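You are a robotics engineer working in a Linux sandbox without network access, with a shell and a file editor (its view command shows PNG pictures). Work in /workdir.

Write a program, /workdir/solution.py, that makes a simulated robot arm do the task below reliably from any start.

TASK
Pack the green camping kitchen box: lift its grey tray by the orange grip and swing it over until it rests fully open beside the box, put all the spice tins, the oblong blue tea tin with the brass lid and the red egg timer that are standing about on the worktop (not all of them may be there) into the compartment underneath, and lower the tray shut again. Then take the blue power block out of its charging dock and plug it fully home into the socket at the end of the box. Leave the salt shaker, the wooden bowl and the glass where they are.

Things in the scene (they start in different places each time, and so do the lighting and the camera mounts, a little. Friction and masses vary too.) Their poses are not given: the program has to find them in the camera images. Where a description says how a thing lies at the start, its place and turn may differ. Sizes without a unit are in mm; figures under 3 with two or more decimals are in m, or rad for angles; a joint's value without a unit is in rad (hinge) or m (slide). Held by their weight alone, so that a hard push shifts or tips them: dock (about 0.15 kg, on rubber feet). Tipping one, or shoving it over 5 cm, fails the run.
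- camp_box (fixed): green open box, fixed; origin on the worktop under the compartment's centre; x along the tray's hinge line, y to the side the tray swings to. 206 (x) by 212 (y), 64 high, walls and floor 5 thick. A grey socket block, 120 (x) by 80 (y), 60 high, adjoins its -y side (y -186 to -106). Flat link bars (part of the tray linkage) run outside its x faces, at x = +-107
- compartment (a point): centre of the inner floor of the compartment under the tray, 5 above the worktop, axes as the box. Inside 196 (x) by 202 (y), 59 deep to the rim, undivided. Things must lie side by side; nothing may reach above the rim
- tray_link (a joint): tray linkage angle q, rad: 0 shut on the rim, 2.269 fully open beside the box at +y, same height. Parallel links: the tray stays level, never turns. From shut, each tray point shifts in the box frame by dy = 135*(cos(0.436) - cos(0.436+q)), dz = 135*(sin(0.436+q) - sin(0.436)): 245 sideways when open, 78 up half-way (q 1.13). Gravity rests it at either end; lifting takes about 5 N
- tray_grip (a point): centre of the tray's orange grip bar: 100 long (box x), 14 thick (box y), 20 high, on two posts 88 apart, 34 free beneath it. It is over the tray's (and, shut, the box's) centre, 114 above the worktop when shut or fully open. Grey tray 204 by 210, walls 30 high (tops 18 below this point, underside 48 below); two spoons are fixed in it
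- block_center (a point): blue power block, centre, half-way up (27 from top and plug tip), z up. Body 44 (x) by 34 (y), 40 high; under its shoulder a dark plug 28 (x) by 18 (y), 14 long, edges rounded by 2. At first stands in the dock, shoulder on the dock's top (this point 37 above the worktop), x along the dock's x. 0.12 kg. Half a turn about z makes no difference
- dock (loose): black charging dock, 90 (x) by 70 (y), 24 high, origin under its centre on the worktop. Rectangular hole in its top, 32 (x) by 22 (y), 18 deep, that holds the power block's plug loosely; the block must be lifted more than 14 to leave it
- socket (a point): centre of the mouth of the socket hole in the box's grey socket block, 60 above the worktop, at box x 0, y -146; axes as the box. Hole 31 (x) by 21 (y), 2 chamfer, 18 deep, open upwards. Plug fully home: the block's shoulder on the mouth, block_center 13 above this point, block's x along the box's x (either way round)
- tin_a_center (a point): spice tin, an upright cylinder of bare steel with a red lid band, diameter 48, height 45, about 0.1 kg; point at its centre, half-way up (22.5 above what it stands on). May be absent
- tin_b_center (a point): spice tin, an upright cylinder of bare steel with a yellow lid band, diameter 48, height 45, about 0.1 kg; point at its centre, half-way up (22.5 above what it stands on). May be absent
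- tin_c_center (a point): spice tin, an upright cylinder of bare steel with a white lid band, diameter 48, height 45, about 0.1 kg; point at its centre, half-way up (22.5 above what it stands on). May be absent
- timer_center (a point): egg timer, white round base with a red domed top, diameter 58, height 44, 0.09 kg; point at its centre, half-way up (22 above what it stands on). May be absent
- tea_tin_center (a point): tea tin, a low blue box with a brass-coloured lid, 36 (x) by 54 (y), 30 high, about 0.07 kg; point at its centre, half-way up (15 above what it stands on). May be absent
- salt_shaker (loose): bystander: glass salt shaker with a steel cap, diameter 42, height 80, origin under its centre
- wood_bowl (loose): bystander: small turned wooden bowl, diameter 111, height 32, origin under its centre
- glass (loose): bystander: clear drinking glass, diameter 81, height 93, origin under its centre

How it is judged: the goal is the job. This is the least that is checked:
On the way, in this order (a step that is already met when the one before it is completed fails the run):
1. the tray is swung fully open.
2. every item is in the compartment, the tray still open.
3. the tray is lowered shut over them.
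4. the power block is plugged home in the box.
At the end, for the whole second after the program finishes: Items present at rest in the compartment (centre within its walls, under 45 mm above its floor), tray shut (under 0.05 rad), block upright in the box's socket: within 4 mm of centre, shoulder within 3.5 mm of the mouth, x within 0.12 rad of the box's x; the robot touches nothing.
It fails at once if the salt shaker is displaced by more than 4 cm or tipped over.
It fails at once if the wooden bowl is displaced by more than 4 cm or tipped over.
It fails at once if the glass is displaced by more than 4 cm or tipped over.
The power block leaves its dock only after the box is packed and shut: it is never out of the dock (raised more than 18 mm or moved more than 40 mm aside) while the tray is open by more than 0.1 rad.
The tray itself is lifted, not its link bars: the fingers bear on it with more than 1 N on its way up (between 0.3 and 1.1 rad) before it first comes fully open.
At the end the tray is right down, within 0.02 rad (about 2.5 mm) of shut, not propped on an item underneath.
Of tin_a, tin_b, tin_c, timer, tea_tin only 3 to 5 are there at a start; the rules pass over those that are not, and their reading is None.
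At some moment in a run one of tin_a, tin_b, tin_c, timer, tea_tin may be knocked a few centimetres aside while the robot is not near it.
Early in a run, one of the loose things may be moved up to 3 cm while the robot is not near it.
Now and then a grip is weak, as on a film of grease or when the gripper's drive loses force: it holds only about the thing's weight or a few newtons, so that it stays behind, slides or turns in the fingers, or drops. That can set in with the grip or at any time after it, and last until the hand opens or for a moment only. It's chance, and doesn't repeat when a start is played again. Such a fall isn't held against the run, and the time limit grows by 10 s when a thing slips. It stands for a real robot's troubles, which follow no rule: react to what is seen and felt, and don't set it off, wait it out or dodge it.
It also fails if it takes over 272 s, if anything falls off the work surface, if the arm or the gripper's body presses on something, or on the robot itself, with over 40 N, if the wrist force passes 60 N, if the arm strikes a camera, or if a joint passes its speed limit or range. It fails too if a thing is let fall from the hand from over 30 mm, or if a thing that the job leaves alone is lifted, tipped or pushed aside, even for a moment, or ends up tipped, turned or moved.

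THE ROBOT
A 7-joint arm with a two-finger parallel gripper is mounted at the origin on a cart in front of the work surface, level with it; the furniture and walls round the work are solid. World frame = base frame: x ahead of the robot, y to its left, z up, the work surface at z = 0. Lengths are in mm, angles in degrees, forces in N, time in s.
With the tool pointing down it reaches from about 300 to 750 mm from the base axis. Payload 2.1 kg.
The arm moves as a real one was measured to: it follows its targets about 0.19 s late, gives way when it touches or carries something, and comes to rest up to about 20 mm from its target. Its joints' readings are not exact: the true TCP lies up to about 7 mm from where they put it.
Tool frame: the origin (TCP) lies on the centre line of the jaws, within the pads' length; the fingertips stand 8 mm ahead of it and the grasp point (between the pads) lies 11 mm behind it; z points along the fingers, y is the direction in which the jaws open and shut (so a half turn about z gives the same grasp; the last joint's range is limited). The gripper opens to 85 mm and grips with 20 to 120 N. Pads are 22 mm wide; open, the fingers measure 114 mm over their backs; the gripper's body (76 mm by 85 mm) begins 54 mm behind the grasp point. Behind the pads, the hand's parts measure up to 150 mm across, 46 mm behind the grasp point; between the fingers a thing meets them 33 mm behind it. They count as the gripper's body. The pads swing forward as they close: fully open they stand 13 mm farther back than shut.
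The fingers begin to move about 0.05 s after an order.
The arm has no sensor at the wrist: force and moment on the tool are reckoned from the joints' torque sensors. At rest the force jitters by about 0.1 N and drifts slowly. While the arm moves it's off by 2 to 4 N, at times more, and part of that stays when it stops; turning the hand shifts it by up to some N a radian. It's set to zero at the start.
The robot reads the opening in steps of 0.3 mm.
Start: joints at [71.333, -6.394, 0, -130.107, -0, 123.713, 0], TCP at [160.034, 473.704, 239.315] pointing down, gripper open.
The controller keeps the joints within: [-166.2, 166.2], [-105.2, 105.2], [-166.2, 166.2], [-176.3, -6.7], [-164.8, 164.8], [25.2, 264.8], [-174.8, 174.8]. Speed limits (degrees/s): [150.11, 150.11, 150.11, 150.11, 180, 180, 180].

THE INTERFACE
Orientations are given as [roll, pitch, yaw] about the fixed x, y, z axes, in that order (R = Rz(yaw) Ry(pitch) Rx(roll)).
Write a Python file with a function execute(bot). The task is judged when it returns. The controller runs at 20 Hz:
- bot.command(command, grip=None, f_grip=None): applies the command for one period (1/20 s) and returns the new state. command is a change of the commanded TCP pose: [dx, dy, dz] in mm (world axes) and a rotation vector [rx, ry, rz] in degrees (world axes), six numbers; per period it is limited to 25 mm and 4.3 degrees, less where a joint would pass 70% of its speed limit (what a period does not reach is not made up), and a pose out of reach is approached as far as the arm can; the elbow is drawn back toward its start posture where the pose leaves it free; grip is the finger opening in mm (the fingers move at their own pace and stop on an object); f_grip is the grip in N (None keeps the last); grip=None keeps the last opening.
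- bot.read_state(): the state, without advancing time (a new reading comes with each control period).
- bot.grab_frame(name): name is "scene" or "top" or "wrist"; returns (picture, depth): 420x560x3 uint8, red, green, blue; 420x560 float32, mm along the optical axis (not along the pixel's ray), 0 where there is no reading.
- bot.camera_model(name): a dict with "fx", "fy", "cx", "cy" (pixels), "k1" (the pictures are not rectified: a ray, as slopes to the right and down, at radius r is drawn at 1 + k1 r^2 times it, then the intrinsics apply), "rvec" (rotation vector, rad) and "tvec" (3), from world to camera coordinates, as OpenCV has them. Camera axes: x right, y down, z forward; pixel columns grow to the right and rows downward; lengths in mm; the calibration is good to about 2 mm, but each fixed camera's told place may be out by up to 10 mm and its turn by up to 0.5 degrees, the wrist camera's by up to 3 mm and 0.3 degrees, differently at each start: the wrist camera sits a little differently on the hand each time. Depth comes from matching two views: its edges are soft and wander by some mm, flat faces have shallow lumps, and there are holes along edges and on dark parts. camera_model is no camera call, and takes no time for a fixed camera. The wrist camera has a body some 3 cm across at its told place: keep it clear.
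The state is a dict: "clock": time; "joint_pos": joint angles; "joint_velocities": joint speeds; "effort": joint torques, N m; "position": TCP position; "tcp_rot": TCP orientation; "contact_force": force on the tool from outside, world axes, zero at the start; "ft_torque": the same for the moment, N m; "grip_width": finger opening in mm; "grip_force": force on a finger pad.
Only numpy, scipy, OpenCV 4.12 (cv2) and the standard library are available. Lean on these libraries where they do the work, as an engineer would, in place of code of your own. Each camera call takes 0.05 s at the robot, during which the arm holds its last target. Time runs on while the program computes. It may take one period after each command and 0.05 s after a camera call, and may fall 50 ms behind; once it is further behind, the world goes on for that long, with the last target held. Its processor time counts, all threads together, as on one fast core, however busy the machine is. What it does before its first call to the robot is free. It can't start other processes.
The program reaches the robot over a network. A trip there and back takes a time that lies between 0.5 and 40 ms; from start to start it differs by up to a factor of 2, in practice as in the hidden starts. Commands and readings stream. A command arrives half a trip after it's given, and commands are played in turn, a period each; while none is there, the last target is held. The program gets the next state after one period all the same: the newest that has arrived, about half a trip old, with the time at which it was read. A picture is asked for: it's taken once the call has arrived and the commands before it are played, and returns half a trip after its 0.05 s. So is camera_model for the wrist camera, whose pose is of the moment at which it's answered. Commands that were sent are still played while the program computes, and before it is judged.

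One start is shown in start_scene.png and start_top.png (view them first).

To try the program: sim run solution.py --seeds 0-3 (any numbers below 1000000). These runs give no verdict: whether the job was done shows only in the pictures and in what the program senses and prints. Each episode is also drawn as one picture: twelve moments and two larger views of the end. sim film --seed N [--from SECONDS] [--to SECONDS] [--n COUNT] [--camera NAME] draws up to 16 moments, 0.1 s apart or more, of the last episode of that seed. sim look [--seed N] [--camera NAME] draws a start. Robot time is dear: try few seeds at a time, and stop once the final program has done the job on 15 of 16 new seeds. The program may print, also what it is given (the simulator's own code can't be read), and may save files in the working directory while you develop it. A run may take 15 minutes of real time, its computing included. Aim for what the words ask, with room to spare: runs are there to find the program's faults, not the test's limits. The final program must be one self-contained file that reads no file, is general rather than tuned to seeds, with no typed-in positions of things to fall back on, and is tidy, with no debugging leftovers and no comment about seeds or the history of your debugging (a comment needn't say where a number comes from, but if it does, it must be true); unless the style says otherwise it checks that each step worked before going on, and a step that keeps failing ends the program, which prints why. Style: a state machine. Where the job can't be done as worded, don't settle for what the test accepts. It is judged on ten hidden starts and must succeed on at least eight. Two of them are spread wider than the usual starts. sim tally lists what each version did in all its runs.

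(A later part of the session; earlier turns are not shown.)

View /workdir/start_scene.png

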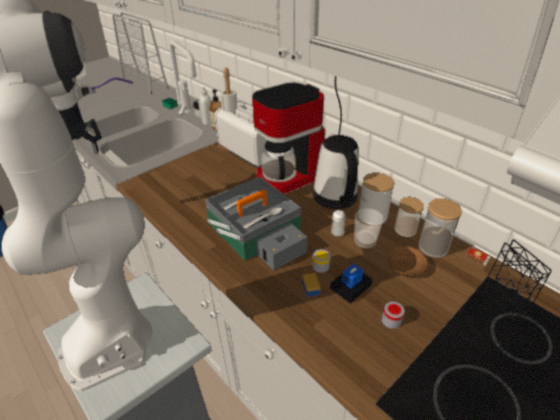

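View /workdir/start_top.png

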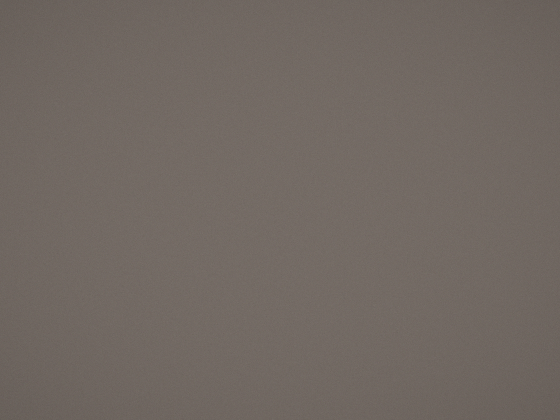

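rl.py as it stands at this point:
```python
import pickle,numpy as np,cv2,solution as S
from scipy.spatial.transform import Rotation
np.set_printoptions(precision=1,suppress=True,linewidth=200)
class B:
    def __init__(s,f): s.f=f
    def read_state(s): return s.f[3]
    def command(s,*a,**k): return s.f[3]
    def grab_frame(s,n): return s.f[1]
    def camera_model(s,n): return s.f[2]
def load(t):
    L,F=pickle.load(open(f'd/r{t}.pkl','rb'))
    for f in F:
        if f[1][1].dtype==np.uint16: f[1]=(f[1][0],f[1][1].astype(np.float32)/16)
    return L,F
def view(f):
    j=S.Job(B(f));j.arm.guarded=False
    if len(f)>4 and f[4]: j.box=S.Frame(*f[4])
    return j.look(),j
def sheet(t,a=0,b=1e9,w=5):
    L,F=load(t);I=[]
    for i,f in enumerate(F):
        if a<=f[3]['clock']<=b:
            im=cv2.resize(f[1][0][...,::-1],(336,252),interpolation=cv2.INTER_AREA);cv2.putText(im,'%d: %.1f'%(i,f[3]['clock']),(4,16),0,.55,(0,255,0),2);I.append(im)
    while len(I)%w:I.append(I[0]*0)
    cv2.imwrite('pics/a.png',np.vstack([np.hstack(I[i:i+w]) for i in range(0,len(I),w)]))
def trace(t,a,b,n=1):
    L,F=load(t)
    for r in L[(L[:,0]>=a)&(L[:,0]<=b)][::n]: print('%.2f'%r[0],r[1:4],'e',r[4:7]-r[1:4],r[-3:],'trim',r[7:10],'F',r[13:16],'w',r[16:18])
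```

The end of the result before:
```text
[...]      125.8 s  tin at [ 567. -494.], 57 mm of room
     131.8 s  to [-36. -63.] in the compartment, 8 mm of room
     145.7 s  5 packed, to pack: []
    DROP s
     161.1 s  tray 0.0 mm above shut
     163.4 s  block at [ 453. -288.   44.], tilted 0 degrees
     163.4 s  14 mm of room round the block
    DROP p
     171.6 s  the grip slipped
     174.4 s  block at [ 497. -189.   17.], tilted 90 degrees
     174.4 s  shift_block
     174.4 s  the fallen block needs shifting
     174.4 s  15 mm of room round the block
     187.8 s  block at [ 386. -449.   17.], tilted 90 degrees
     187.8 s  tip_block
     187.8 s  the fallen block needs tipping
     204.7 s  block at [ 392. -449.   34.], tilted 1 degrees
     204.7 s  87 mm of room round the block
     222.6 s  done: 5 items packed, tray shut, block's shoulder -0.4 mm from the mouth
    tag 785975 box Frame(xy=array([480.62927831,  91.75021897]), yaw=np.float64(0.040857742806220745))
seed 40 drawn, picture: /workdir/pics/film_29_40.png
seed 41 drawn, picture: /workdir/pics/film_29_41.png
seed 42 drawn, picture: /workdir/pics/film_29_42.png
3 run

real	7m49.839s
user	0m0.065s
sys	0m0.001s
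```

```bash
cd /workdir; python3 -c "
from rl import *
I=[]
for t,a,b in(('836509',32,150),('847172',33,92)):
    sheet(t,a,b,w=6);I.append(cv2.imread('pics/a.png'))
cv2.imwrite('pics/a.png',np.vstack(I))
trace('836509',120,123,2)
L,F=load('836509');print(L[np.searchsorted(L[:,0],122.5),18:25])
"; sim film --seed 41 --from 121 --to 123 --n 4 --camera wrist
```

View /workdir/pics/a.png

```text
120.03 [408.7 193.6 131.9] e [  2.5 -20.2   1.5] [ 0.8 -0.7 -2.4] trim [ 2.5 -4.1  3.1] F [ 2.2 -0.8 -0.7] w [56.9 21.9]
120.13 [408.4 195.1 131.9] e [  1.5 -11.8   1.3] [ 0.6 -0.8 -1.4] trim [ 2.5 -4.   3.1] F [ 2.7 -1.6 -1.1] w [56.9 21.9]
120.23 [408.4 195.1 126. ] e [ 0.2 -5.5  6.4] [ 0.6 -0.9 -0.7] trim [ 2.6 -3.9  3. ] F [ 2.4 -1.4 -0.3] w [56.9 21.9]
120.33 [408.4 195.1 112.1] e [-0.8 -2.7 19.2] [ 0.7 -0.9 -0.4] trim [ 2.7 -3.8  3. ] F [ 2.  -1.5 -0.7] w [56.9 21.9]
120.43 [408.4 195.1  98.6] e [ 0.3 -2.5 29.7] [ 0.9 -0.7 -0.4] trim [ 2.8 -3.7  2.9] F [ 1.3 -0.9 -0.6] w [56.9 21.9]
120.53 [408.4 195.1  93.9] e [ 2.1 -3.1 26.3] [ 1.  -0.3 -0.4] trim [ 2.7 -3.6  2.8] F [ 1.6 -1.1 -1.1] w [56.9 21.9]
120.63 [408.4 195.1  93.9] e [ 1.8 -3.8 13.9] [ 0.9 -0.4 -0.3] trim [ 2.7 -3.5  2.7] F [ 1.9 -1.6 -1.4] w [56.9 21.9]
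120.73 [408.4 195.1  93.9] e [-0.3 -4.3  2.9] [ 0.7 -0.8  0. ] trim [ 2.6 -3.3  2.5] F [ 2.  -1.4 -2.1] w [56.9 21.9]
120.83 [408.4 195.1  93.9] e [-1.5 -4.3 -2.6] [ 0.6 -1.   0.1] trim [ 2.7 -2.9  2.7] F [ 1.4 -1.2 -2.4] w [56.9 21.9]
120.93 [408.4 195.1  93.9] e [-1.3 -3.9 -3.6] [ 0.5 -1.   0.1] trim [ 2.9 -2.2  3.3] F [ 1.3 -1.3 -1.3] w [56.9 21.9]
121.03 [408.4 195.1  93.9] e [-0.8 -3.  -3.3] [ 0.5 -0.8  0. ] trim [ 3.1 -1.6  3.9] F [ 1.4 -1.3 -1.5] w [56.9 21.9]
121.13 [408.4 195.1  93.9] e [-0.4 -2.1 -3.2] [ 0.4 -0.7 -0.1] trim [ 3.2 -1.2  4.4] F [ 1.2 -1.4 -1.2] w [56.9 21.9]
121.23 [408.4 195.1  93.9] e [-0.  -1.2 -3. ] [ 0.4 -0.6 -0.2] trim [ 3.3 -0.9  4.9] F [ 1.  -1.6 -1.2] w [56.9 21.9]
121.33 [408.4 195.1  93.9] e [ 0.3 -0.5 -2.8] [ 0.3 -0.4 -0.3] trim [ 3.3 -0.7  5.4] F [ 1.1 -1.7 -1.4] w [56.9 21.9]
121.43 [408.4 195.1  93.9] e [ 0.6 -0.  -2.7] [ 0.3 -0.3 -0.3] trim [ 3.2 -0.7  5.9] F [ 1.  -1.9 -1.3] w [56.9 21.9]
121.53 [408.4 195.1  93.9] e [ 0.9  0.1 -2.5] [ 0.3 -0.3 -0.3] trim [ 3.1 -0.7  6.3] F [ 0.7 -1.7 -1.6] w [56.9 21.9]
121.63 [408.4 195.1  93.9] e [ 1.3  0.1 -2. ] [ 0.3 -0.2 -0.3] trim [ 3.  -0.7  6.7] F [ 1.  -1.7 -1.3] w [56.9 21.9]
121.73 [408.4 195.1  93.7] e [ 1.6  0.  -1.2] [ 0.3 -0.1 -0.3] trim [ 2.8 -0.7  7. ] F [ 1.3 -1.7 -1.6] w [56.9 21.9]
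121.83 [408.4 195.1  92.8] e [ 1.7 -0.2  0.4] [ 0.3 -0.  -0.3] trim [ 2.5 -0.7  7.2] F [ 1.4 -1.6 -1.8] w [56.9 21.9]
121.93 [408.4 195.1  90.8] e [ 1.7 -0.2  2.4] [ 0.3  0.  -0.3] trim [ 2.2 -0.7  7.3] F [ 1.5 -1.5 -1.5] w [56.9 21.9]
122.03 [408.4 195.1  88. ] e [ 1.7 -0.2  5.1] [ 0.3  0.1 -0.3] trim [ 1.9 -0.6  7.3] F [ 1.6 -1.3 -1.5] w [56.9 21.9]
122.13 [408.4 195.1  84.3] e [ 1.5 -0.4  8.3] [ 0.2  0.1 -0. ] trim [ 1.7 -0.6  7.2] F [ 1.5 -1.1 -1.3] w [56.9 21.9]
122.23 [408.4 195.1  79.9] e [ 1.  -0.6 11.7] [0.2 0.2 0.1] trim [ 1.5 -0.6  6.9] F [ 1.4 -1.1 -1. ] w [56.9 21.9]
122.33 [408.4 195.1  74.9] e [ 0.2 -0.8 14.8] [0.1 0.3 0.2] trim [ 1.4 -0.5  6.5] F [ 1.3 -1.4 -0.3] w [56.9 21.9]
122.43 [408.4 195.1  69.4] e [-0.5 -0.7 16.9] [0.  0.3 0.2] trim [ 1.4 -0.4  6. ] F [ 1.3 -0.9 -0.2] w [56.9 21.9]
122.53 [408.4 195.1  63.6] e [-1.  -0.4 17.9] [-0.1  0.3  0.3] trim [ 1.4 -0.4  5.5] F [ 1.4 -1.6 -1.3] w [56.9 21.9]
122.63 [408.4 195.1  57.7] e [-0.9  0.1 18.5] [-0.2  0.3  0.3] trim [ 1.5 -0.3  5.1] F [-0.8  0.1  5.5] w [54.9 62. ]
122.73 [407.6 195.9  76. ] e [ 0.4  0.7 -2.4] [-0.   0.1 -0. ] trim [ 1.6 -0.4  4.6] F [-0.8 -1.   8.7] w [54.9 62.8]
122.83 [407.6 195.9  87.3] e [  1.2   1.6 -14.2] [-0.   0.4 -0. ] trim [ 1.5 -0.5  4.8] F [ 0.5 -1.2  8. ] w [54.9 63. ]
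122.93 [407.6 195.9 105.1] e [  1.6   0.8 -27.8] [-0.   0.4  0.2] trim [ 1.3 -0.7  5. ] F [ 1.5 -0.9 -0.6] w [54.9 63.2]
[  15.9    3.1    9.8 -146.7   -3.   149.6  114.6]
picture: /workdir/pics/part_1_41.png
```

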